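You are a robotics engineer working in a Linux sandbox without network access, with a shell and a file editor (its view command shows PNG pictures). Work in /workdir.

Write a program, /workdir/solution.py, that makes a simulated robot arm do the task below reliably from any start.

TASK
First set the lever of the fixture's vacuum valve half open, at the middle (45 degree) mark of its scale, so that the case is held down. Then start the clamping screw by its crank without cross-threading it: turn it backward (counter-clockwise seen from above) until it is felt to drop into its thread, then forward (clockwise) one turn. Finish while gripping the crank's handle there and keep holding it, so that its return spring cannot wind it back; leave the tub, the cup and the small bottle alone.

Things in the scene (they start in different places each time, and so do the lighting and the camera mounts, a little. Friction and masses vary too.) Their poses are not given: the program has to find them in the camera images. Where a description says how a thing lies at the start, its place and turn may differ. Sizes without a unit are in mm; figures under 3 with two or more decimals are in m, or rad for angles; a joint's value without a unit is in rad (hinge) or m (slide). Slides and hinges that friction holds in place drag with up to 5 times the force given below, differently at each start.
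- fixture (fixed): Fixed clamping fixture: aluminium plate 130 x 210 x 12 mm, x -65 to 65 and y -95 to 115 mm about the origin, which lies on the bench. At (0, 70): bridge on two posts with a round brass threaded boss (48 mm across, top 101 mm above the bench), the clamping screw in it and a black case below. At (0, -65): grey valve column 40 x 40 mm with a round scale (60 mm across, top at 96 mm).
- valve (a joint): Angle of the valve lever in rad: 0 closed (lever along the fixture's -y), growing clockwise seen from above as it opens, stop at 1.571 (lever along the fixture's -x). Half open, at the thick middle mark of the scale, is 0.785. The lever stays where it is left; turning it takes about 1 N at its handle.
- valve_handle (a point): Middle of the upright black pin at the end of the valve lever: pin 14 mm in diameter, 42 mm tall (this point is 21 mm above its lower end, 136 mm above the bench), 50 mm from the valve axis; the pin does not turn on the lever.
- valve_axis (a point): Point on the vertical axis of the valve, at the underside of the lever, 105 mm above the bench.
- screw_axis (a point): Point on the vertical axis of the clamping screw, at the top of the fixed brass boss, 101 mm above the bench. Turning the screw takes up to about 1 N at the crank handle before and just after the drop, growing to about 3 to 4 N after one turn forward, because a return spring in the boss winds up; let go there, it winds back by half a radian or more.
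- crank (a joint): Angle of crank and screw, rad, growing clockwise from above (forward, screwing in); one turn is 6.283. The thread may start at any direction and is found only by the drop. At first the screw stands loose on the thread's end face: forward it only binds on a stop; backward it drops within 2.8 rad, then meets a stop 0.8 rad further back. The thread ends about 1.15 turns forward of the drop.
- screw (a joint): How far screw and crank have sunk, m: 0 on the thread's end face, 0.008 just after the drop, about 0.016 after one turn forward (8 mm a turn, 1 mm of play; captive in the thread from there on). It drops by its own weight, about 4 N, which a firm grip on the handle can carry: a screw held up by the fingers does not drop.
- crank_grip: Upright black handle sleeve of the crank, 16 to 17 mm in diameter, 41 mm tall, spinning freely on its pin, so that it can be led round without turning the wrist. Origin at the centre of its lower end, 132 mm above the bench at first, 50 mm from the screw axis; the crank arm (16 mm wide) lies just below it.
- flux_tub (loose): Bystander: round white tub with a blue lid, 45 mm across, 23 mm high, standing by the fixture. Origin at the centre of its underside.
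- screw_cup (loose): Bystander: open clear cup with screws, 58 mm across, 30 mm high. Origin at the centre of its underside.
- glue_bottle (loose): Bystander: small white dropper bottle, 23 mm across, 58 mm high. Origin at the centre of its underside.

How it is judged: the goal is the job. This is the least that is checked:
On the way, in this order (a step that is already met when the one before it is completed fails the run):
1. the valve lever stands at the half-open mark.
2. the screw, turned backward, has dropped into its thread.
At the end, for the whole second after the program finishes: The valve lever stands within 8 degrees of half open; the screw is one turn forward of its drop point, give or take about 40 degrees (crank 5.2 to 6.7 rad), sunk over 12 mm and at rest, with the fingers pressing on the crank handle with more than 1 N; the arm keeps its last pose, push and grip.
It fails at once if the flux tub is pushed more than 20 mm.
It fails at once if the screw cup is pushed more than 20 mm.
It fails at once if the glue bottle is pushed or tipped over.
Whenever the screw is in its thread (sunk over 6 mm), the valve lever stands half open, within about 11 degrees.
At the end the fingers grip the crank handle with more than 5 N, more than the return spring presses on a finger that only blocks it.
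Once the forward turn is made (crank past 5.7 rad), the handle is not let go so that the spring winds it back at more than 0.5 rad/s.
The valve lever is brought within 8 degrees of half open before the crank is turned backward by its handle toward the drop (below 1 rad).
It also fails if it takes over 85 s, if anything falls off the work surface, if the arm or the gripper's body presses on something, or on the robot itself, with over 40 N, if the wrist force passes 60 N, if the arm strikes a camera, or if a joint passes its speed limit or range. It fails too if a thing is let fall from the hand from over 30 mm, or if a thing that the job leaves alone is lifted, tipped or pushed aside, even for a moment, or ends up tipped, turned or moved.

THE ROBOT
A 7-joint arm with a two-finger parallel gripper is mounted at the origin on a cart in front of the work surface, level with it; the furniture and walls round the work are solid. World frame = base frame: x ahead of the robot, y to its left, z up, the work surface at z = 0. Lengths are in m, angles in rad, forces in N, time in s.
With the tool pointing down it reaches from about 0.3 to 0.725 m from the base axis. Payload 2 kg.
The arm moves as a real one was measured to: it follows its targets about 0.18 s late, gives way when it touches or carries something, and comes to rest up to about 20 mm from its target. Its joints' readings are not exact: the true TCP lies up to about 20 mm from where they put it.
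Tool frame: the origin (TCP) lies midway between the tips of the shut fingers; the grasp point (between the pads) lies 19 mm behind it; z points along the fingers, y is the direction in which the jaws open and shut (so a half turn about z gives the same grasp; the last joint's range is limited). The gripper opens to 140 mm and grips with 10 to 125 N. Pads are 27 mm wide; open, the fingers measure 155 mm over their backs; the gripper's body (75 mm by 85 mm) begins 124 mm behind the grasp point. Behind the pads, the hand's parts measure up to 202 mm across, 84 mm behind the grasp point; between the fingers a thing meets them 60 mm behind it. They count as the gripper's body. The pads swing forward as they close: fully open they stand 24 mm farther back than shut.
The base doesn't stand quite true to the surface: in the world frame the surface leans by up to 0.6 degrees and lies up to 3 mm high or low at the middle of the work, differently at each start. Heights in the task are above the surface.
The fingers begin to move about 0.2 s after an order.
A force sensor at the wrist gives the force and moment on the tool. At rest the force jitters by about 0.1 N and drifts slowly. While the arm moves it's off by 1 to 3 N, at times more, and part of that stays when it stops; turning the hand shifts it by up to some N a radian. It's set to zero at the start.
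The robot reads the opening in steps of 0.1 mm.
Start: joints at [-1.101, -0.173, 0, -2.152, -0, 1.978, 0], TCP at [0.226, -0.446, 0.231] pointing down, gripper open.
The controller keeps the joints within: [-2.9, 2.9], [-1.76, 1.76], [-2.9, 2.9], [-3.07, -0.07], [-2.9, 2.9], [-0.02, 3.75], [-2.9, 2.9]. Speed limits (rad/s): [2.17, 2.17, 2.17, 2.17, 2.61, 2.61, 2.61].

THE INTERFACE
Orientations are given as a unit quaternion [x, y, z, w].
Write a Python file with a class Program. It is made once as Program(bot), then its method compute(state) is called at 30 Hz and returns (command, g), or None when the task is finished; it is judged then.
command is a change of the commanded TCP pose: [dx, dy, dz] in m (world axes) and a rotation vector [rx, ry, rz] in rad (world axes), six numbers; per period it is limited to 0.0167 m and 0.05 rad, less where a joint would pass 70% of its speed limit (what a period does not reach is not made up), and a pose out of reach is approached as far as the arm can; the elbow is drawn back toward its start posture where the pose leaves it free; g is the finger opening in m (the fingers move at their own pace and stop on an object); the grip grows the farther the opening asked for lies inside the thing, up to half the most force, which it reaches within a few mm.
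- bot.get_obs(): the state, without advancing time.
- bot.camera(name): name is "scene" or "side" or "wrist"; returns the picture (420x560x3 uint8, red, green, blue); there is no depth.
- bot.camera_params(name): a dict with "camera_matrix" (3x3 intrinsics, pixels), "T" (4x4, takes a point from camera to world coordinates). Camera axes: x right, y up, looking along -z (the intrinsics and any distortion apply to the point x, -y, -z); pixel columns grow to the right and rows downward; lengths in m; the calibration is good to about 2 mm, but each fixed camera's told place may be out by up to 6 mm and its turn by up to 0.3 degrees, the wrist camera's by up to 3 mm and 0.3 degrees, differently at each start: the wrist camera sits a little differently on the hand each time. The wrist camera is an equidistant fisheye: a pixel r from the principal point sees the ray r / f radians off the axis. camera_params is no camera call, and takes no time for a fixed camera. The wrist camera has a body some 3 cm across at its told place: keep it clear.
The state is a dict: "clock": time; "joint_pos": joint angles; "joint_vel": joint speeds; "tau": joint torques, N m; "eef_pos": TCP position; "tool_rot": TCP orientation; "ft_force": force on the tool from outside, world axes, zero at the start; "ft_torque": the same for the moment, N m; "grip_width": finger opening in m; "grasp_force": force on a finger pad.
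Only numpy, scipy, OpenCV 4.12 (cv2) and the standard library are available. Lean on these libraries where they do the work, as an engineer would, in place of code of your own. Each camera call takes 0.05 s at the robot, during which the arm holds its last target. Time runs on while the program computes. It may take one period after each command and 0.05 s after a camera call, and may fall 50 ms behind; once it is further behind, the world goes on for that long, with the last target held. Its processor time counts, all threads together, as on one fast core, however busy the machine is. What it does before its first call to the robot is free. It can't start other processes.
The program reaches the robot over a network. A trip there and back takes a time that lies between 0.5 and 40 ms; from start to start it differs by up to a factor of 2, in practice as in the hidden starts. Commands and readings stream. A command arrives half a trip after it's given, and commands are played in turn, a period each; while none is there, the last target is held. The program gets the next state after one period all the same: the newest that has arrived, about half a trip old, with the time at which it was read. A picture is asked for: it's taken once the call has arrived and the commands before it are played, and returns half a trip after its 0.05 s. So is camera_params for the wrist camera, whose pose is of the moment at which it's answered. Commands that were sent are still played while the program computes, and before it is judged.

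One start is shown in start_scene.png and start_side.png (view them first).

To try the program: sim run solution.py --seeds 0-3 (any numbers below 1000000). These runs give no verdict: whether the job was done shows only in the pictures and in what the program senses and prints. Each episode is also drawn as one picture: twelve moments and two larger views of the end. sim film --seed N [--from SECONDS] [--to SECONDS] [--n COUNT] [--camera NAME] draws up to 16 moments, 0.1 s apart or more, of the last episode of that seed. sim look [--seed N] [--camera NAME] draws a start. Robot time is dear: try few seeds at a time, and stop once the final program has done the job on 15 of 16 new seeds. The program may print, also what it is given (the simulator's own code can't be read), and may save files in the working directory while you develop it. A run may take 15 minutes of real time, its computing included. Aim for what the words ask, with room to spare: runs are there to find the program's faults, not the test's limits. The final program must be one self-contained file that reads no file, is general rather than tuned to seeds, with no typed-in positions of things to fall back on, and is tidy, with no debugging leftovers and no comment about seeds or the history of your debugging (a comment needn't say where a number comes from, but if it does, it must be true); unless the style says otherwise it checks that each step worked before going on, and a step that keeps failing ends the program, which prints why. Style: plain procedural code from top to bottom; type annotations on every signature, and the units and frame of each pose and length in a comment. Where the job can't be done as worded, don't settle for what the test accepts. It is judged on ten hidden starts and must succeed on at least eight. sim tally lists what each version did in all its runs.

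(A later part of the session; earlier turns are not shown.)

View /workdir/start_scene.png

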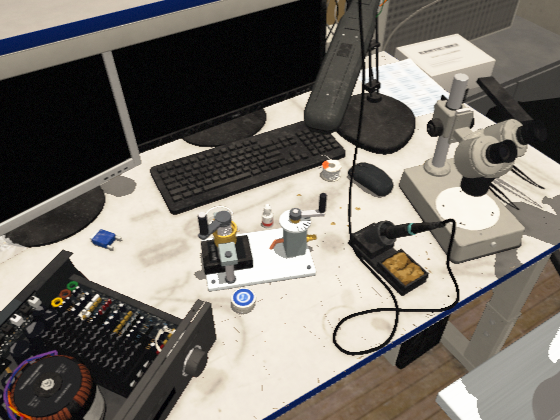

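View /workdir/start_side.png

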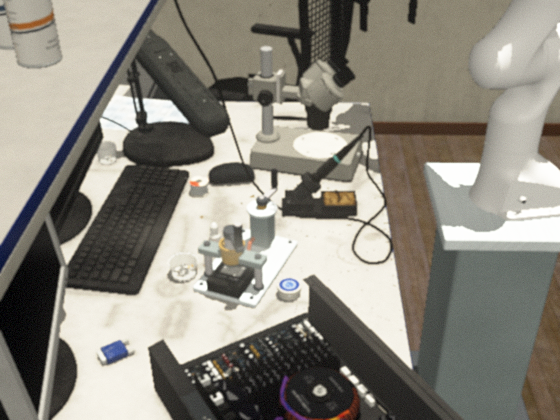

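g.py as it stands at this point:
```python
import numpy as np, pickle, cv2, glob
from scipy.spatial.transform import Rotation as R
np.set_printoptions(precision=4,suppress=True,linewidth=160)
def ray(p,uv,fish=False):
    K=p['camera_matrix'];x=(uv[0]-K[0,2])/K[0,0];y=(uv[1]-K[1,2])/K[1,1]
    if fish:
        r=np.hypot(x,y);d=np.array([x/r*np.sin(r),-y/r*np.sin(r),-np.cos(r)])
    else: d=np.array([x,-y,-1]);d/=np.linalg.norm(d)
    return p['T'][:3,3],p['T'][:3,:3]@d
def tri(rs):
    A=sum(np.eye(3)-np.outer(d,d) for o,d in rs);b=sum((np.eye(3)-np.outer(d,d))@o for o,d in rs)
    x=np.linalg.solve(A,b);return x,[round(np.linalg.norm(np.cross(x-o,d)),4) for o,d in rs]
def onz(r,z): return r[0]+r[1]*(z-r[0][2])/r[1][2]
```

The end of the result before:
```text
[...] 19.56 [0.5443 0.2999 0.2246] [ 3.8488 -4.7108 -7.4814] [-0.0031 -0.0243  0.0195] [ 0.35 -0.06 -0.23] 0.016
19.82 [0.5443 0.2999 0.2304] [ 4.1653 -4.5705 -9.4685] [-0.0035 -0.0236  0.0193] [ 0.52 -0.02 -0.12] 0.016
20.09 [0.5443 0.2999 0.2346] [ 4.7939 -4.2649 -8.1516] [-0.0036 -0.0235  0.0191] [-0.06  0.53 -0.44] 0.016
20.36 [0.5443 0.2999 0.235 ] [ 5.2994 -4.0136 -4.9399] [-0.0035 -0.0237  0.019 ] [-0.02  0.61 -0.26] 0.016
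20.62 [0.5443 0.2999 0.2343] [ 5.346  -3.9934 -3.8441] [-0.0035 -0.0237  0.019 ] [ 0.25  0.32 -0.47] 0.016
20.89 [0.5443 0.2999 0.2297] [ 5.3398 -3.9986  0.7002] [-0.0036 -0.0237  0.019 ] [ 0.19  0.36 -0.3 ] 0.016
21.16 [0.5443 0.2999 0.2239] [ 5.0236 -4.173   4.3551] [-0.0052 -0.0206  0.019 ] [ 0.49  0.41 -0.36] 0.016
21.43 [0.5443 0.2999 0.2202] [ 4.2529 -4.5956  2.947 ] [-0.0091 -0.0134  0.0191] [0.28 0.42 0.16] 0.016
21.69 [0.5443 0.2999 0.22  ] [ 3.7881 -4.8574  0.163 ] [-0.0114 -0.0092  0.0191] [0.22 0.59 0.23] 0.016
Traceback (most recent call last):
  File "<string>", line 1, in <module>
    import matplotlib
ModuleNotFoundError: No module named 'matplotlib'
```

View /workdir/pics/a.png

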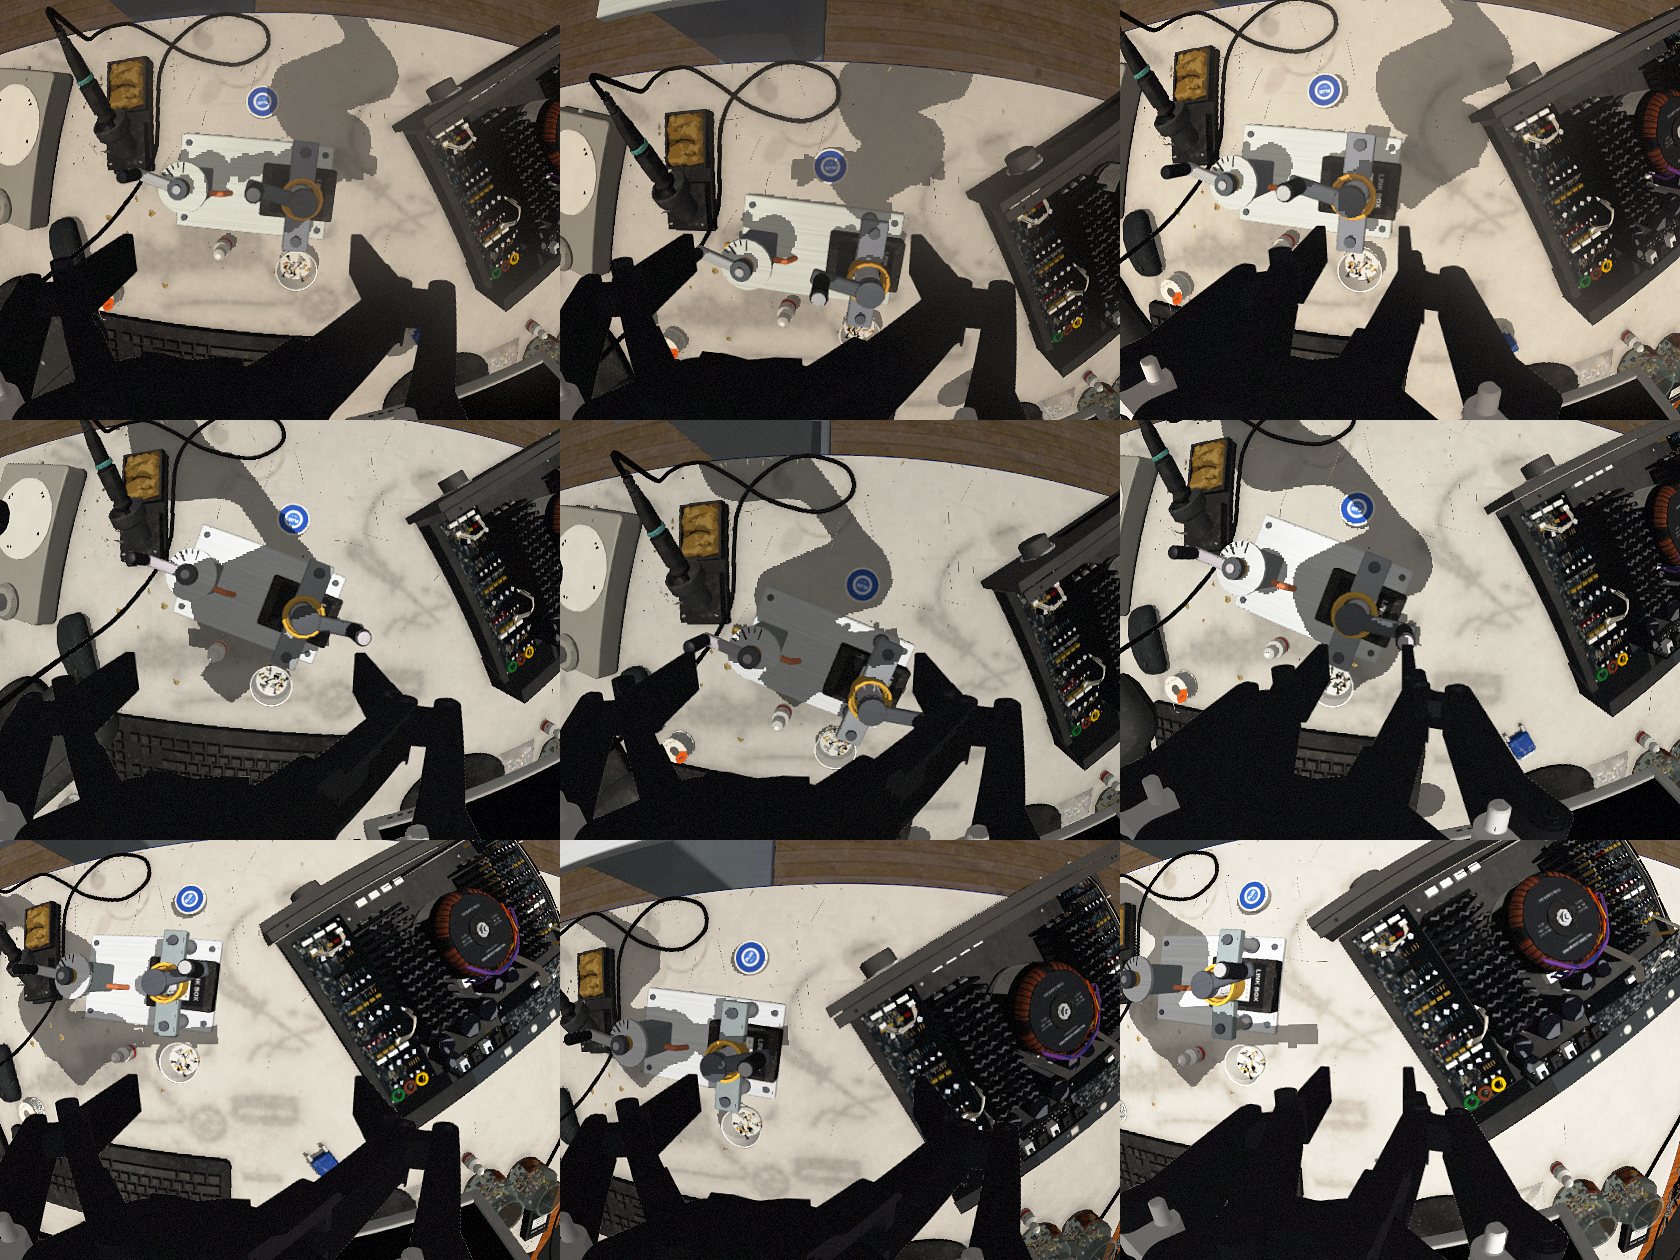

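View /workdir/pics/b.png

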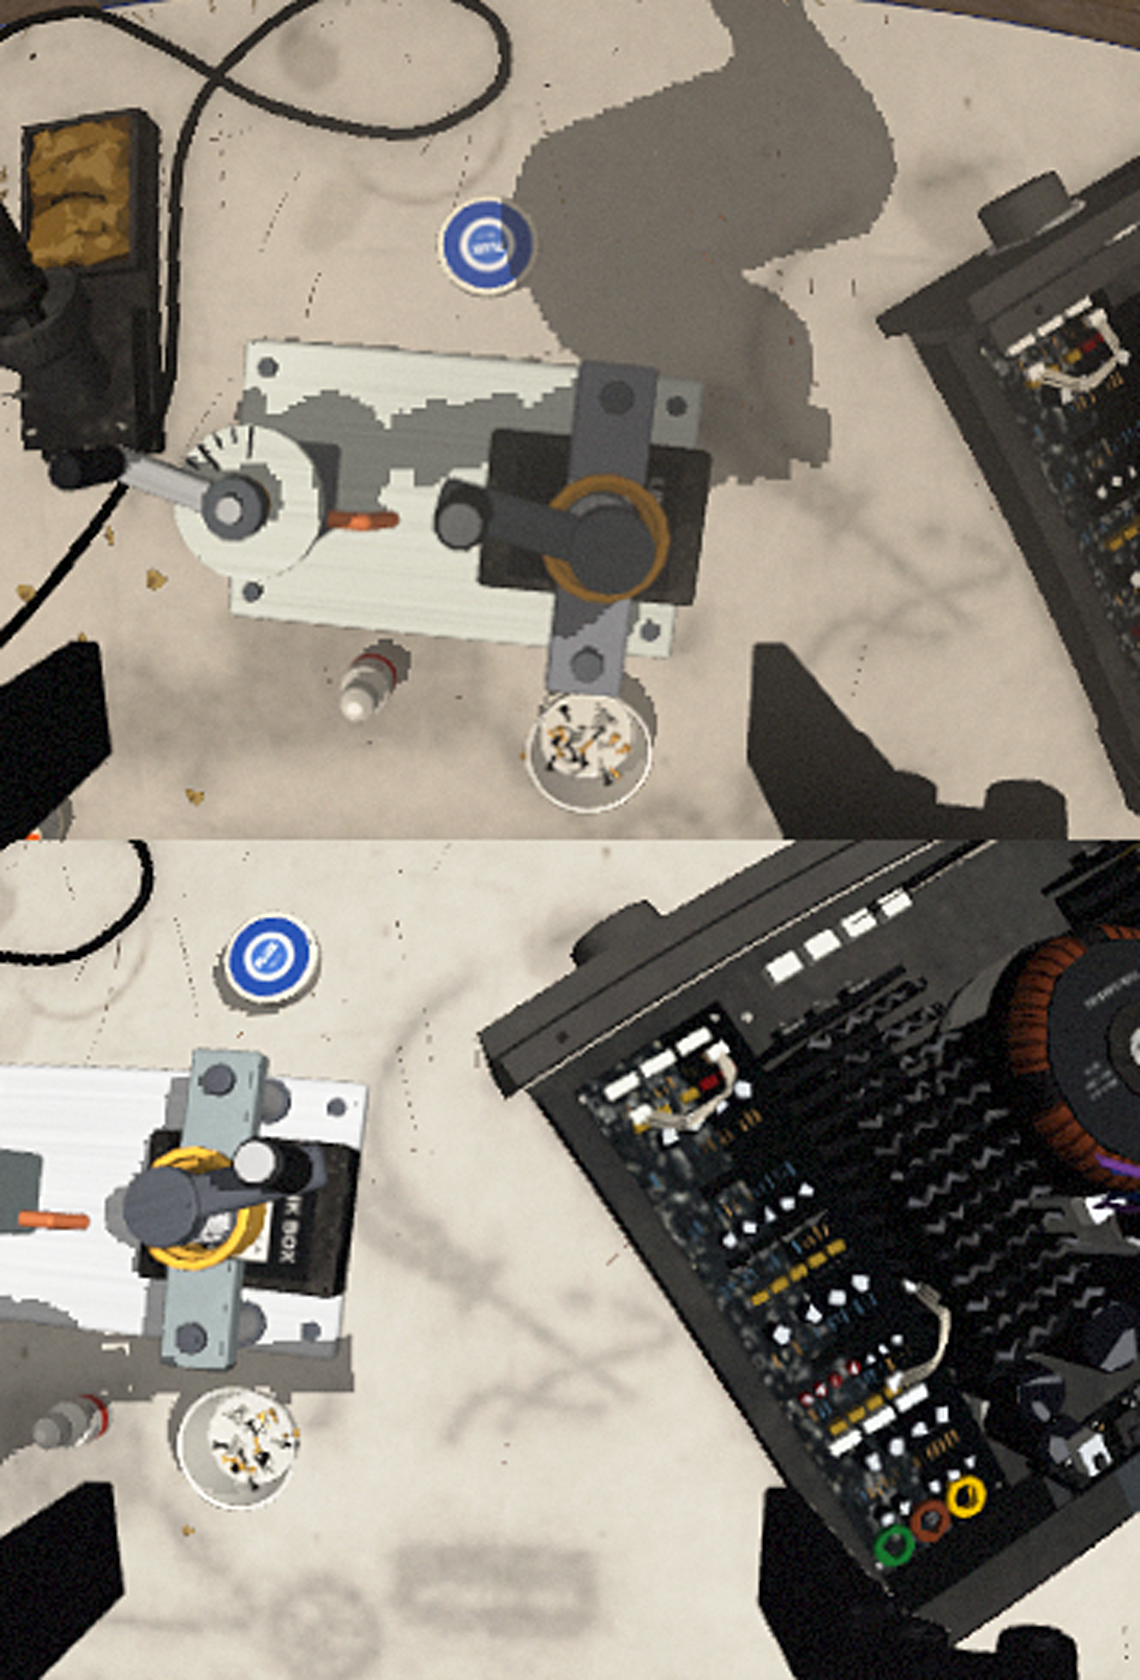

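```bash
cd /workdir; cat >> g.py <<'E'
def proj(p,X,fish):
    c=((X-p['T'][:3,3])@p['T'][:3,:3])*[1,-1,-1];K=p['camera_matrix']
    r=np.hypot(c[...,0],c[...,1]);s=np.arctan2(r,c[...,2])/r if fish else 1/c[...,2]
    return c[...,:2]*s[...,None]*K[0,0]+K[:2,2]
E
cat > m.py <<'E'
from g import *
from scipy.optimize import least_squares
log,pics=pickle.load(open(sorted(glob.glob('data/p1*'))[0],'rb'))
w=[p for p in pics if p[0]=='wrist']
uv=(np.array([(247,342),(701,381),(668,657),(231,612),(606,538),(250,502)])-1)/3+[100,20]
X=np.array([(-65,-95,12),(-65,115,12),(65,115,12),(65,-95,12),(0,70,101),(0,-65,96)])/1e3
W=lambda q,X:X@R.from_euler('z',q[3]).as_matrix().T+q[:3]
r=least_squares(lambda q:(proj(w[0][2],W(q,X),1)-uv).ravel(),[.5,.22,0,0]);print(r.x,r.fun);q=r.x
rows=[]
for z,y0 in [(.012,.07),(.08,.07),(.132,.07),(.115,-.065)]:
  gx,gy=np.mgrid[-.07:.07:1/3000,y0-.07:y0+.07:1/3000][:,:420,:420]
  row=[]
  for v in w[:3]:
    m=proj(v[2],W(q,np.dstack([gx,gy,gx*0+z])),1).astype('f4');im=cv2.remap(v[1],m,None,cv2.INTER_CUBIC)
    im=(255*(im/255.)**.6).astype('u1');im[::30,::3]=(255,0,0);im[::3,::30]=(255,0,0);im[210]=im[:,210]=(0,255,0);row.append(im)
  rows.append(np.hstack(row))
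cv2.imwrite('pics/a.png',np.vstack(rows)[...,::-1])
rows=[]
for f in sorted(glob.glob('data/p1*')):
  log,pics=pickle.load(open(f,'rb'));rows.append(np.hstack([pics[0][1][165:315,195:375],pics[1][1][145:295+0,170:350]]))
cv2.imwrite('pics/b.png',cv2.resize(np.vstack(rows),None,fx=3.5,fy=3.5,interpolation=cv2.INTER_CUBIC)[...,::-1])
E
python3 m.py
```

View /workdir/pics/a.png

View /workdir/pics/b.png

```text
[ 0.5291  0.2075 -0.0009 -0.1083] [ 0.5825 -1.1696  0.7646 -0.6165  0.6035 -0.5504  0.73   -0.2102 -1.8074  0.9523 -0.2958  1.0834]
```

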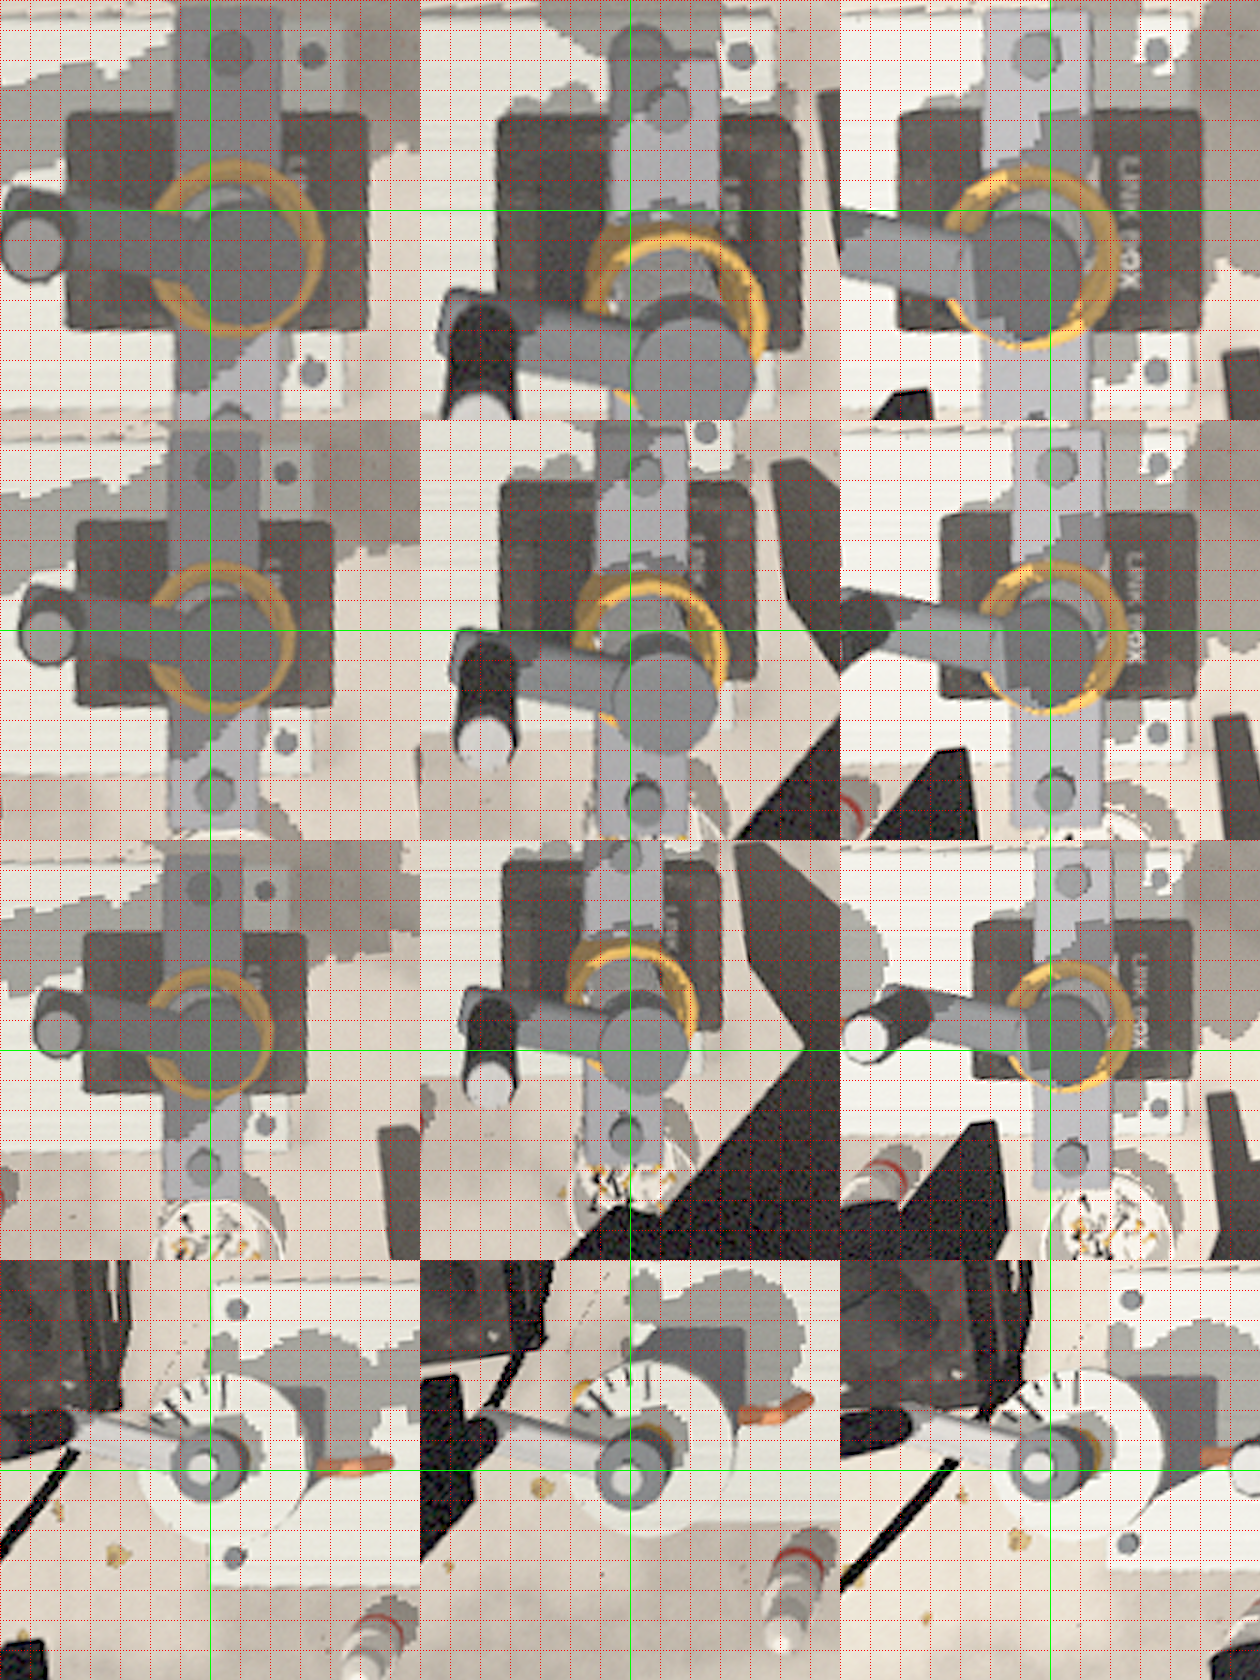

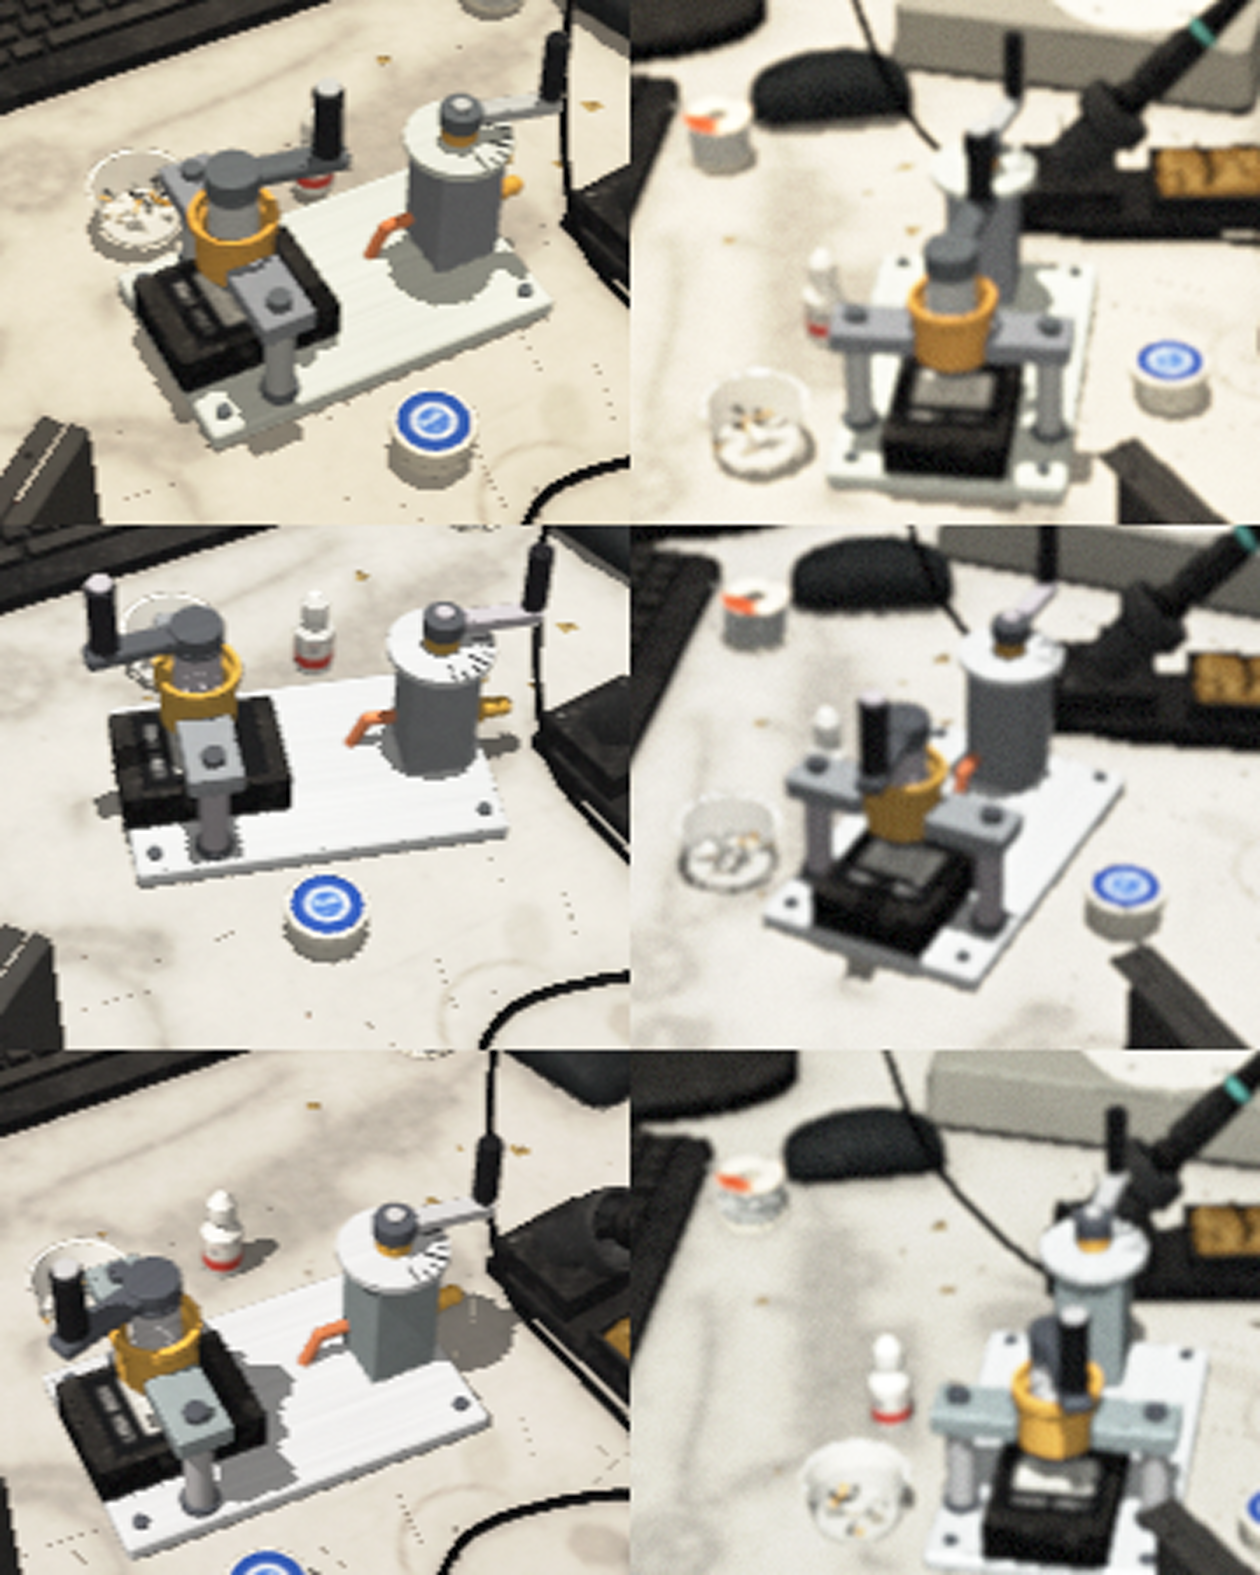

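```bash
cd /workdir; cat > vis.py <<'E'
"""Half-open the fixture's vacuum valve, then start its clamping screw and hold the crank.

Units are m, rad, N and s throughout. Frames:
  world    the robot's base frame, as its joint readings give it;
  fixture  origin on the bench under the plate, y from the valve toward the screw, z up.
A bearing is an angle about the fixture's z, from its x, counter-clockwise seen from above.
"""
from collections.abc import Generator
from dataclasses import dataclass, field
from itertools import product
from typing import Any

import cv2
import numpy as np
from scipy.ndimage import map_coordinates
from scipy.optimize import least_squares
from scipy.spatial.transform import Rotation

Array = np.ndarray
Command = tuple[Array, float]  # pose change (m, rad; world axes) and finger opening (m)
Steps = Generator[Command, None, Any]  # an action: one command a period, then its result

UP = np.array([0.0, 0.0, 1.0])

# The fixture (m, fixture frame).
SCREW_AXIS = np.array([0.0, 0.070, 0.0])
VALVE_AXIS = np.array([0.0, -0.065, 0.0])
THROW = 0.050  # from either axis to its handle
BOSS_TOP, BOSS_MIDDLE, BOSS_RADIUS = 0.101, 0.085, 0.024
PITCH = 0.008  # sink of the screw per turn
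CLOSED = -np.pi / 2  # bearing of the closed lever (rad)
HALF_OPEN = CLOSED - np.pi / 4  # bearing of the middle mark (rad)
# Round landmarks: centre x, y, z, radius, and 1 if brighter than their ground, -1 if darker.
DISCS = np.array([
    [0.0, 0.070, BOSS_TOP, BOSS_RADIUS, 1],  # the boss, told by its colour
    [0.0, -0.065, 0.120, 0.005, 1],  # cap on the valve's hub
    [-0.054, 0.070, 0.088, 0.006, -1],  # bolts of the bridge
    [0.054, 0.070, 0.088, 0.006, -1],
    [-0.053, -0.083, 0.014, 0.004, -1],  # bolts of the plate
    [0.053, -0.083, 0.014, 0.004, -1],
    [-0.053, 0.103, 0.014, 0.004, -1],
    [0.053, 0.103, 0.014, 0.004, -1],
])


@dataclass(frozen=True)
class Handle:
    """An upright black handle on an arm that turns about an axis (m, fixture frame)."""
    name: str
    axis: Array
    bottom: float
    top: float
    radius: float
    arm_width: float
    cap_radius: float  # of the bright cap on its top, 0 if it has none


VALVE = Handle("valve pin", VALVE_AXIS, 0.115, 0.157, 0.007, 0.012, 0.0)
CRANK = Handle("crank handle", SCREW_AXIS, 0.132, 0.173, 0.0085, 0.016, 0.007)


@dataclass(frozen=True)
class Pose:
    """A frame in the world: origin (m) and orientation."""
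    pos: Array
    rot: Rotation


@dataclass(frozen=True)
class View:
    """A picture from the wrist camera."""
    shade: Array  # log brightness, in which a shadow leaves contrasts as they are
    brass: Array  # 1 where the colour is that of brass, else 0
    matrix: Array  # intrinsics (pixels)
    camera: Array  # 4 x 4, camera to world (m)


class Failure(Exception):
    """A step did not work; the text says why."""


# ---------------------------------------------------------------- geometry

def heading(bearing: Array | float) -> Array:
    """Level unit vectors at the given bearings (rad)."""
    return np.stack([np.cos(bearing), np.sin(bearing), np.zeros_like(bearing)], axis=-1)


def wrap(angle: float) -> float:
    """The same angle within -pi to pi (rad)."""
    return (angle + np.pi) % (2 * np.pi) - np.pi


def to_world(frame: Pose, points: Array) -> Array:
    """Points (m) of a frame, in the world."""
    return points @ frame.rot.as_matrix().T + frame.pos


def to_frame(frame: Pose, points: Array) -> Array:
    """Points (m) of the world, in a frame."""
    return (points - frame.pos) @ frame.rot.as_matrix()


# ---------------------------------------------------------------- seeing

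def brass_mask(picture: Array) -> Array:
    """255 where an RGB picture has the colour of brass, else 0."""
    return cv2.inRange(cv2.cvtColor(picture, cv2.COLOR_RGB2HSV), (13, 110, 45), (30, 255, 255))


def brass_rays(bot: Any, name: str) -> list[tuple[Array, Array, int]]:
    """For each brass patch in a fixed camera: its ray's origin (m, world) and direction, and its pixels."""
    params = bot.camera_params(name)
    mask = cv2.dilate(brass_mask(bot.camera(name)), np.ones((3, 3), np.uint8))
    _, _, stats, centres = cv2.connectedComponentsWithStats(mask)
    rays = []
    for area, centre in zip(stats[1:, cv2.CC_STAT_AREA], centres[1:]):
        if 150 < area < 1200:
            ray = np.linalg.solve(params["camera_matrix"], [*centre, 1.0]) * [1, -1, -1]
            rays.append((params["T"][:3, 3], params["T"][:3, :3] @ ray, area))
    return rays


def spot_boss(bot: Any) -> Array:
    """Rough place of the boss (m, world): the largest brass thing both fixed cameras see at its height."""
    for _ in range(3):
        found = []
        for (eye_a, ray_a, area_a), (eye_b, ray_b, area_b) in product(
                brass_rays(bot, "scene"), brass_rays(bot, "side")):
            depth = np.linalg.lstsq(np.column_stack([ray_a, -ray_b]), eye_b - eye_a, rcond=None)[0]
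            on_a, on_b = eye_a + depth[0] * ray_a, eye_b + depth[1] * ray_b
            point = (on_a + on_b) / 2
            if (np.linalg.norm(on_a - on_b) < 0.03 and abs(point[2] - BOSS_MIDDLE) < 0.028
                    and 0.3 < np.linalg.norm(point[:2]) < 0.725):
                found.append((min(area_a, area_b), point))
        if found:
            return max(found, key=lambda item: item[0])[1]
    raise Failure("the fixed cameras do not show the brass boss within reach")


def project(view: View, points: Array) -> Array:
    """Pixels (column, row) of points (m, world) in the fisheye."""
    local = (points - view.camera[:3, 3]) @ view.camera[:3, :3] * [1, -1, -1]
    off_axis = np.hypot(local[..., :1], local[..., 1:2]) + 1e-12
    angle = np.arctan2(off_axis, local[..., 2:])
    return local[..., :2] / off_axis * angle * np.diag(view.matrix)[:2] + view.matrix[:2, 2]


def sample(view: View, image: Array, points: Array) -> Array:
    """Values of one of the view's images at points (m, world)."""
    pixels = project(view, points)
    return map_coordinates(image, [pixels[..., 1], pixels[..., 0]], order=1, mode="nearest")


def contrast(view: View, image: Array, edge: Array, outward: Array) -> Array:
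    """-1 to 1: how much brighter it is inside than outside at edge points (m, world) with unit normals."""
    step = 0.0013 * outward  # m, about a pixel
    return np.tanh((sample(view, image, edge - step) - sample(view, image, edge + step)) / 0.5)


def disc_score(view: View, index: int, centres: Array) -> Array:
    """-1 to 1: how well a landmark's rim shows round each of the centres (m, world)."""
    radius, sign = DISCS[index, 3:]
    image, count = (view.brass, 48) if index == 0 else (view.shade, 12)
    rim = heading(np.linspace(0, 2 * np.pi, count, endpoint=False))
    return sign * contrast(view, image, centres[..., None, :] + radius * rim, rim).mean(axis=-1)


def find_disc(view: View, index: int, near: Array, span: float, step: float) -> tuple[Array, float]:
    """A landmark's best centre (m, world) on a level grid of +-span (m) about a point, and its score."""
    ticks = np.arange(-span, span + step / 2, step)
    grid = near + np.stack(np.meshgrid(ticks, ticks, [0.0]), axis=-1).reshape(-1, 3)
    score = disc_score(view, index, grid)
    return grid[score.argmax()], score.max()


def guess_fixture(view: View, boss: Array) -> Pose:
    """A level pose of the fixture from the boss's rough place (m, world), trying every turn."""
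    boss, _ = find_disc(view, 0, np.array([*boss[:2], BOSS_TOP]), 0.045, 0.0015)
    eye = view.camera[:3, 3]
    turns = Rotation.from_rotvec(np.outer(np.radians(np.arange(360.0)), UP))
    guesses = []
    for rise in np.arange(-0.028, 0.029, 0.004):  # m, the error of the arm's height reading
        top = boss + (eye - boss) * rise / (eye[2] - boss[2])
        score = sum(disc_score(view, i, top + turns.apply(DISCS[i, :3] - DISCS[0, :3]))
                    for i in range(1, len(DISCS)))
        turn = turns[int(score.argmax())]
        guesses.append((score.max(), Pose(top - turn.apply(DISCS[0, :3]), turn)))
    return max(guesses, key=lambda item: item[0])[1]


def fit_residuals(pose: Array, view: View, marks: Array, pixels: Array) -> Array:
    """Pixel errors of marks (m, fixture) under a pose (m, xyz Euler rad; world), and a pull toward level."""
    frame = Pose(pose[:3], Rotation.from_euler("xyz", pose[3:]))
    return np.append(project(view, to_world(frame, marks)) - pixels, 15.0 * pose[3:5])


def fit_fixture(view: View, fixture: Pose) -> Pose | None:
    """The fixture's pose fitted to the landmarks near a guess; None if too few of them agree."""
    for span, step in ((0.008, 0.0005), (0.003, 0.0002)):  # m
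        found = [find_disc(view, i, centre, span, step)
                 for i, centre in enumerate(to_world(fixture, DISCS[:, :3]))]
        seen = np.array([score > 0.15 for _, score in found])
        if seen.sum() < 5:
            return None
        pixels = project(view, np.array([centre for centre, _ in found]))
        fit = least_squares(fit_residuals, np.append(fixture.pos, fixture.rot.as_euler("xyz")),
                            loss="cauchy", x_scale="jac", args=(view, DISCS[seen, :3], pixels[seen]))
        fixture = Pose(fit.x[:3], Rotation.from_euler("xyz", fit.x[3:]))
    agreeing = np.linalg.norm(fit.fun[:-2].reshape(-1, 2), axis=1) < 1.2
    return fixture if agreeing.sum() >= 5 else None


def handle_scores(view: View, fixture: Pose, handle: Handle, bearings: Array) -> Array:
    """How well the picture shows a handle and its arm at each bearing (rad). Points: m, world."""
    up = fixture.rot.apply(UP)
    along = fixture.rot.apply(heading(bearings))[:, None]
    across = np.cross(up, along)
    hub = to_world(fixture, handle.axis + handle.bottom * UP)
    foot = hub + THROW * along
    rise = (handle.top - handle.bottom) * up

    spine = hub + np.linspace(0.018, 0.040, 10)[:, None] * along
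    score = sum(np.abs(contrast(view, view.shade, spine + side * handle.arm_width / 2, side)).mean(axis=1)
                for side in (across, -across)) / 2

    # The handle's outline: the far rim of its top, the near rim of its foot and its two flanks.
    flank = np.cross(up, foot - view.camera[:3, 3])
    flank /= np.linalg.norm(flank, axis=-1, keepdims=True)
    rim = heading(np.linspace(0, 2 * np.pi, 24, endpoint=False))
    far = (np.cross(flank, up) * rim).sum(axis=-1, keepdims=True) > 0
    score -= contrast(view, view.shade, foot + far * rise + handle.radius * rim, rim).mean(axis=1)
    core = foot + np.linspace(0, 1, 10)[:, None] * rise
    score -= sum(contrast(view, view.shade, core + handle.radius * side, side).mean(axis=1)
                 for side in (flank, -flank)) / 2
    if handle.cap_radius:
        score += contrast(view, view.shade, foot + rise + handle.cap_radius * rim, rim).mean(axis=1)
    return score
E
cat > t.py <<'E'
from vis import *
import pickle,glob,time
np.set_printoptions(precision=4,suppress=True,linewidth=170)
def mk(im,p): return View(np.log(cv2.GaussianBlur(cv2.cvtColor(im,cv2.COLOR_RGB2GRAY).astype('f4'),(0,0),.5)+10),cv2.GaussianBlur(brass_mask(im).astype('f4')/255,(0,0),1.),p['camera_matrix'],p['T'])
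obs=[]
for f in sorted(glob.glob('data/p1*')):
  log,pics=pickle.load(open(f,'rb'))
  class B:
    camera=lambda n:[p for p in pics if p[0]==n][0][1]
    camera_params=lambda n:[p for p in pics if p[0]==n][0][2]
  b=spot_boss(B);print('boss',b)
  for n,im,p,st in pics:
    if n!='wrist':continue
    v=mk(im,p);t=time.time();g=guess_fixture(v,b);fx=fit_fixture(v,g);t=time.time()-t
    if fx is None: print('none',g.pos,g.rot.as_euler('xyz'));continue
    fd=[find_disc(v,i,c,.004,.0002) for i,c in enumerate(to_world(fx,DISCS[:,:3]))]
    print(round(t,2),fx.pos,fx.rot.as_euler('xyz'),np.round([s for _,s in fd],2),end=' ')
    obs.append((v,fx,project(v,np.array([c for c,_ in fd])),np.array([s>.2 for _,s in fd])))
    for h,be in((VALVE,np.radians(np.arange(-190,-80,.5))),(CRANK,np.radians(np.arange(-180,180,.5)))):
      s=handle_scores(v,fx,h,be);a=be[s.argmax()];print('| %.1f %.2f %.2f'%(np.degrees(a),s.max(),s[abs(wrap(be-a))>.2].max()),end=' ')
    print()
def model(d):
  D=DISCS[:,:3].copy();D[1,2]=d[0];D[2:4,0]=[-d[1],d[1]];D[2:4,2]=d[2];D[4:,0]=[-d[3],d[3]]*2;D[4:6,1]=d[4];D[6:,1]=d[5];D[0,2]=d[6];return D
def res(x):
  D=model(x);return np.concatenate([fit_residuals(x[7+6*i:13+6*i],v,D[s],px[s]) for i,(v,fx,px,s) in enumerate(obs)])
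x=np.concatenate([[.12,.054,.088,.053,-.083,.103,.101]]+[np.r_[o[1].pos,o[1].rot.as_euler('xyz')] for o in obs])
r=least_squares(res,x,loss='soft_l1',f_scale=.4,x_scale='jac');print(r.x[:7],np.std(res(x)),np.std(r.fun));print(r.x[7:].reshape(-1,6))
E
python3 t.py
```

```text
boss [0.5167 0.2945 0.0841]
0.35 [0.5294 0.2074 0.0037] [-0.0102 -0.0176 -0.1102] [0.76 0.84 0.35 0.48 0.83 0.8  0.73 0.76] | -105.0 1.54 0.85 | -103.0 1.99 0.93 
0.33 [0.5286 0.21   0.0073] [-0.0024 -0.0213 -0.1051] [0.41 0.83 0.38 0.52 0.86 0.4  0.81 0.34] | -103.5 1.32 0.56 | -101.5 2.30 0.91 
0.35 [0.5282 0.2098 0.0052] [-0.0156 -0.0168 -0.1125] [0.73 0.85 0.44 0.55 0.82 0.8  0.75 0.82] | -104.5 2.00 0.94 | -102.5 2.26 0.90 
0.34 [0.5284 0.21   0.005 ] [-0.0126 -0.0169 -0.1114] [0.73 0.85 0.44 0.53 0.84 0.83 0.75 0.81] | -104.5 1.99 0.81 | -102.5 2.38 1.19 
boss [0.5547 0.2737 0.0832]
0.29 [0.5492 0.1928 0.0014] [-0.0014 -0.039  -0.3801] [0.77 0.82 0.69 0.71 0.89 0.88 0.89 0.81] | -89.5 1.97 0.81 | 100.0 3.06 1.09 
none [0.5461 0.1963 0.    ] [ 0.      0.     -0.3665]
0.36 [0.548  0.1954 0.0037] [ 0.0016 -0.0368 -0.3806] [0.76 0.89 0.74 0.66 0.89 0.86 0.87 0.85] | -90.0 2.19 1.00 | 101.0 2.73 1.09 
Traceback (most recent call last):
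  File "/workdir/t.py", line 11, in <module>
    b=spot_boss(B);print('boss',b)
  File "/workdir/vis.py", line 138, in spot_boss
    raise Failure("the fixed cameras do not show the brass boss within reach")
vis.Failure: the fixed cameras do not show the brass boss within reach
```

```bash
cd /workdir; python3 -c "
from g import *
import vis
for f in sorted(glob.glob('data/p1*')):
  log,pics=pickle.load(open(f,'rb'))
  for p in pics[:2]:
    m=cv2.dilate(vis.brass_mask(p[1]),np.ones((3,3)));_,_,s,c=cv2.connectedComponentsWithStats(m);print(p[0],[(a[4],b.round()) for a,b in zip(s[1:],c[1:]) if a[4]>100],p[2]['T'][:3,3])
print(tri([ray(pics[0][2],(240,252)),ray(pics[1][2],(291,248))]))
cv2.imwrite('pics/a.png',np.vstack([np.hstack([p[1] for p in pics[:2]]),np.hstack([p[1]*(vis.brass_mask(p[1])[...,None]>0) for p in pics[:2]])])[...,::-1])
"
```

View /workdir/pics/a.png

```text
scene [(np.int32(236), array([336.,   7.])), (np.int32(492), array([261., 232.])), (np.int32(916), array([411., 252.])), (np.int32(242), array([548., 275.])), (np.int32(154), array([ 64., 289.])), (np.int32(150), array([103., 291.])), (np.int32(280), array([473., 295.])), (np.int32(559), array([536., 307.])), (np.int32(215), array([131., 309.])), (np.int32(112), array([177., 322.])), (np.int32(130), array([516., 325.])), (np.int32(356), array([438., 378.])), (np.int32(125), array([397., 376.])), (np.int32(1087), array([389., 402.])), (np.int32(144), array([361., 394.])), (np.int32(150), array([452., 401.])), (np.int32(169), array([462., 414.]))] [-0.0622  0.6267  0.8064]
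side [(np.int32(397), array([29., 18.])), (np.int32(2774), array([434., 132.])), (np.int32(314), array([549., 126.])), (np.int32(142), array([553., 147.])), (np.int32(1444), array([413., 196.])), (np.int32(541), array([336., 194.])), (np.int32(551), array([262., 238.])), (np.int32(2059), array([550., 340.])), (np.int32(111), array([410., 291.])), (np.int32(141), array([256., 348.])), (np.int32(143), array([220., 365.])), (np.int32(611), array([528., 398.]))] [0.4704 1.3495 0.8518]
scene [(np.int32(118), array([331.,   6.])), (np.int32(419), array([251., 212.])), (np.int32(894), array([401., 252.])), (np.int32(149), array([ 55., 281.])), (np.int32(128), array([ 93., 284.])), (np.int32(205), array([120., 302.])), (np.int32(101), array([166., 316.])), (np.int32(150), array([525., 312.])), (np.int32(130), array([377., 394.])), (np.int32(109), array([396., 396.]))] [-0.0882  0.6169  0.8052]
side [(np.int32(1757), array([448., 126.])), (np.int32(124), array([417., 152.])), (np.int32(552), array([347., 189.])), (np.int32(147), array([427., 193.])), (np.int32(414), array([249., 224.])), (np.int32(103), array([431., 220.])), (np.int32(121), array([434., 235.])), (np.int32(359), array([554., 326.])), (np.int32(119), array([254., 340.])), (np.int32(134), array([217., 356.])), (np.int32(312), array([529., 396.]))] [0.4369 1.3391 0.8444]
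scene [(np.int32(182), array([314.,   6.])), (np.int32(432), array([240., 250.])), (np.int32(894), array([388., 251.])), (np.int32(127), array([ 79., 291.])), (np.int32(153), array([ 41., 290.])), (np.int32(294), array([512., 303.])), (np.int32(215), array([107., 309.])), (np.int32(476), array([380., 392.]))] [-0.0911  0.6019  0.8089]
side [(np.int32(367), array([39., 21.])), (np.int32(1881), array([443., 129.])), (np.int32(125), array([555., 126.])), (np.int32(190), array([445., 149.])), (np.int32(546), array([346., 196.])), (np.int32(153), array([422., 196.])), (np.int32(244), array([430., 229.])), (np.int32(433), array([289., 251.])), (np.int32(171), array([  4., 279.])), (np.int32(245), array([555., 323.])), (np.int32(148), array([267., 352.])), (np.int32(145), array([231., 370.])), (np.int32(274), array([537., 393.])), (np.int32(139), array([545., 414.]))] [0.4669 1.3381 0.8544]
(array([0.4872, 0.3095, 0.0633]), [np.float64(0.0045), np.float64(0.0045)])
```

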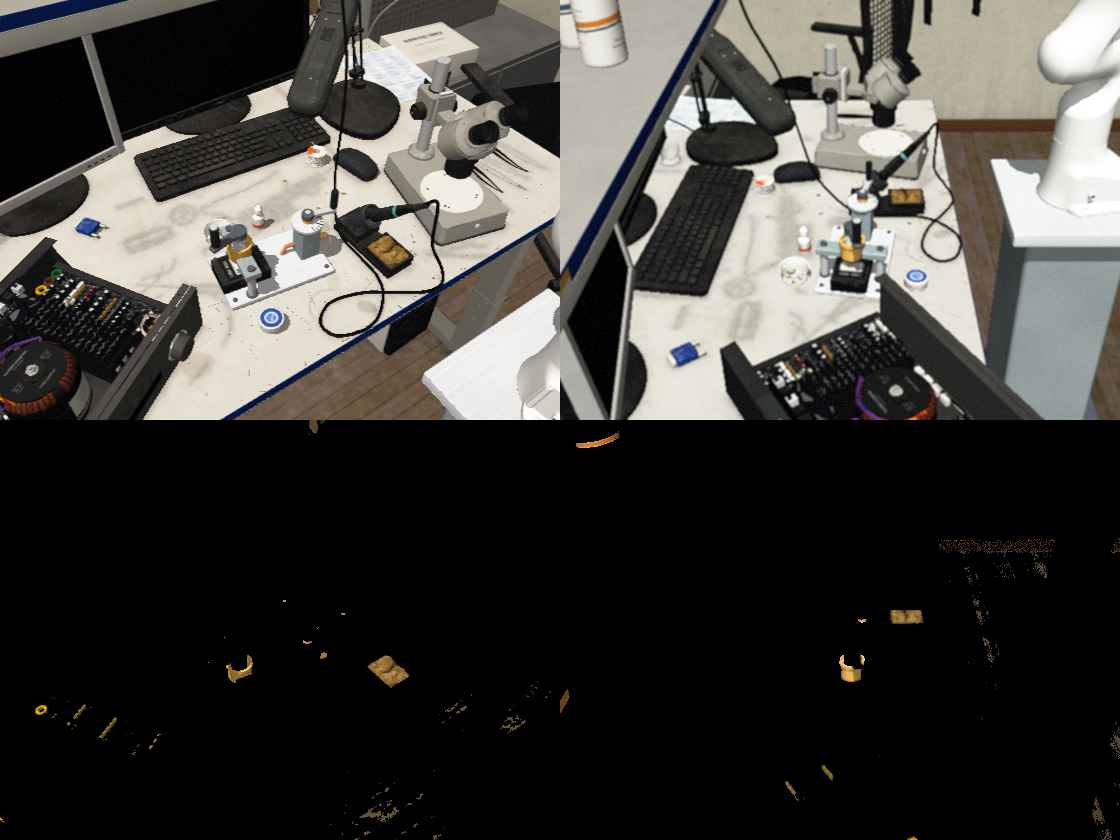

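```bash
cd /workdir; python3 - <<'E'
s=open('vis.py').read()
a=s.index('def brass_rays');b=s.index('def project')
s=s[:a]+'''def boss_candidates(bot: Any, name: str) -> list[tuple[Array, float]]:
    """Each brass patch in a fixed camera, taken for the boss: its place (m, world) and size error (m)."""
    params = bot.camera_params(name)
    matrix, eye = params["camera_matrix"], params["T"][:3, 3]
    mask = brass_mask(cv2.blur(bot.camera(name), (2, 2)))
    mask = cv2.morphologyEx(mask, cv2.MORPH_CLOSE, np.ones((5, 5), np.uint8))
    _, _, stats, centres = cv2.connectedComponentsWithStats(mask)
    candidates = []
    for (_, _, width, height, area), centre in zip(stats[1:], centres[1:]):
        if area > 60:
            ray = params["T"][:3, :3] @ (np.linalg.solve(matrix, [*centre, 1.0]) * [1, -1, -1])
            depth = (BOSS_MIDDLE - eye[2]) / ray[2]
            size = np.array([width, height]) * depth / matrix[0, 0]
            candidates.append((eye + depth * ray, np.abs(size - 2 * BOSS_RADIUS).sum()))
    return candidates


def spot_boss(bot: Any) -> Array:
    """Rough place of the boss (m, world): brass of its size, on which both fixed cameras agree."""
    for _ in range(3):
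        pairs = product(boss_candidates(bot, "scene"), boss_candidates(bot, "side"))
        found = [(np.linalg.norm(a - b) / 2 + error_a + error_b, (a + b) / 2)
                 for (a, error_a), (b, error_b) in pairs if 0.3 < np.hypot(*a[:2]) < 0.725]
        print(sorted(round(float(f[0]),3) for f in found)[:3])  #DBG
        misfit, place = min(found, key=lambda item: item[0], default=(np.inf, None))
        if misfit < 0.075:
            return place
    raise Failure("the fixed cameras do not show the brass boss within reach")


'''+s[b:]
s=s.replace('0.101, 0.085, 0.024','0.101, 0.080, 0.024')
open('vis.py','w').write(s)
E
python3 t.py
```

```text
[0.007, 0.103, 0.141]
boss [0.5169 0.2934 0.08  ]
0.32 [0.5294 0.2074 0.0038] [-0.0095 -0.0178 -0.11  ] [0.77 0.84 0.36 0.48 0.83 0.8  0.73 0.76] | -104.5 1.57 0.86 | -103.0 1.95 0.94 
0.32 [0.5286 0.2101 0.0073] [-0.0029 -0.0201 -0.1062] [0.41 0.83 0.38 0.51 0.86 0.4  0.81 0.33] | -103.5 1.32 0.58 | -101.5 2.37 0.92 
0.35 [0.5282 0.2097 0.0051] [-0.0158 -0.0159 -0.1131] [0.73 0.85 0.44 0.55 0.82 0.8  0.75 0.82] | -104.5 1.99 0.93 | -102.5 2.25 0.90 
0.33 [0.5282 0.2101 0.0053] [-0.0121 -0.0155 -0.1112] [0.73 0.85 0.45 0.53 0.84 0.83 0.75 0.81] | -104.5 2.00 0.82 | -102.5 2.40 1.16 
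[0.011, 0.1, 0.155]
boss [0.5551 0.2731 0.08  ]
0.29 [0.5492 0.1927 0.0014] [-0.002  -0.0397 -0.3798] [0.77 0.82 0.69 0.71 0.89 0.88 0.89 0.81] | -89.5 1.97 0.81 | 99.5 3.07 1.10 
none [0.545  0.1958 0.    ] [ 0.      0.     -0.3665]
0.33 [0.5481 0.1955 0.0038] [ 0.0026 -0.0367 -0.3805] [0.76 0.89 0.74 0.66 0.89 0.86 0.87 0.85] | -90.0 2.20 1.00 | 101.0 2.71 1.08 
[0.026, 0.114, 0.121]
boss [0.4818 0.3275 0.08  ]
0.35 [ 0.4889  0.2342 -0.0022] [-0.0057 -0.0324 -0.1688] [0.42 0.81 0.6  0.68 0.85 0.78 0.86 0.73] | -97.0 1.70 0.93 | 110.0 2.54 1.00 
0.35 [0.4895 0.2353 0.0003] [-0.0063 -0.0336 -0.1674] [0.43 0.81 0.56 0.59 0.85 0.85 0.87 0.82] | -97.5 1.72 0.82 | 110.0 1.71 1.29 
0.35 [ 0.4873  0.2346 -0.0008] [-0.0085 -0.0335 -0.1707] [0.31 0.78 0.61 0.62 0.82 0.82 0.84 0.59] | -87.0 1.01 0.86 | 110.0 1.70 0.82 
[ 0.1199  0.0522  0.0826  0.052  -0.0831  0.1028  0.0989] 0.8294262640228782 0.3041963040467799
[[ 0.5293  0.2077  0.0052 -0.0083 -0.0176 -0.1115]
 [ 0.5278  0.2103  0.0096 -0.0036 -0.0218 -0.1099]
 [ 0.528   0.2106  0.0076 -0.0036 -0.0195 -0.109 ]
 [ 0.5281  0.2108  0.0075 -0.0021 -0.0191 -0.1079]
 [ 0.5492  0.1932  0.0043  0.0007 -0.0394 -0.381 ]
 [ 0.548   0.1962  0.0062  0.0097 -0.0368 -0.3815]
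 [ 0.4891  0.2366  0.0024  0.0126 -0.0323 -0.1697]
 [ 0.4889  0.2376  0.005   0.0101 -0.0335 -0.1651]
 [ 0.4876  0.2386  0.0053  0.0149 -0.0351 -0.1696]]
```

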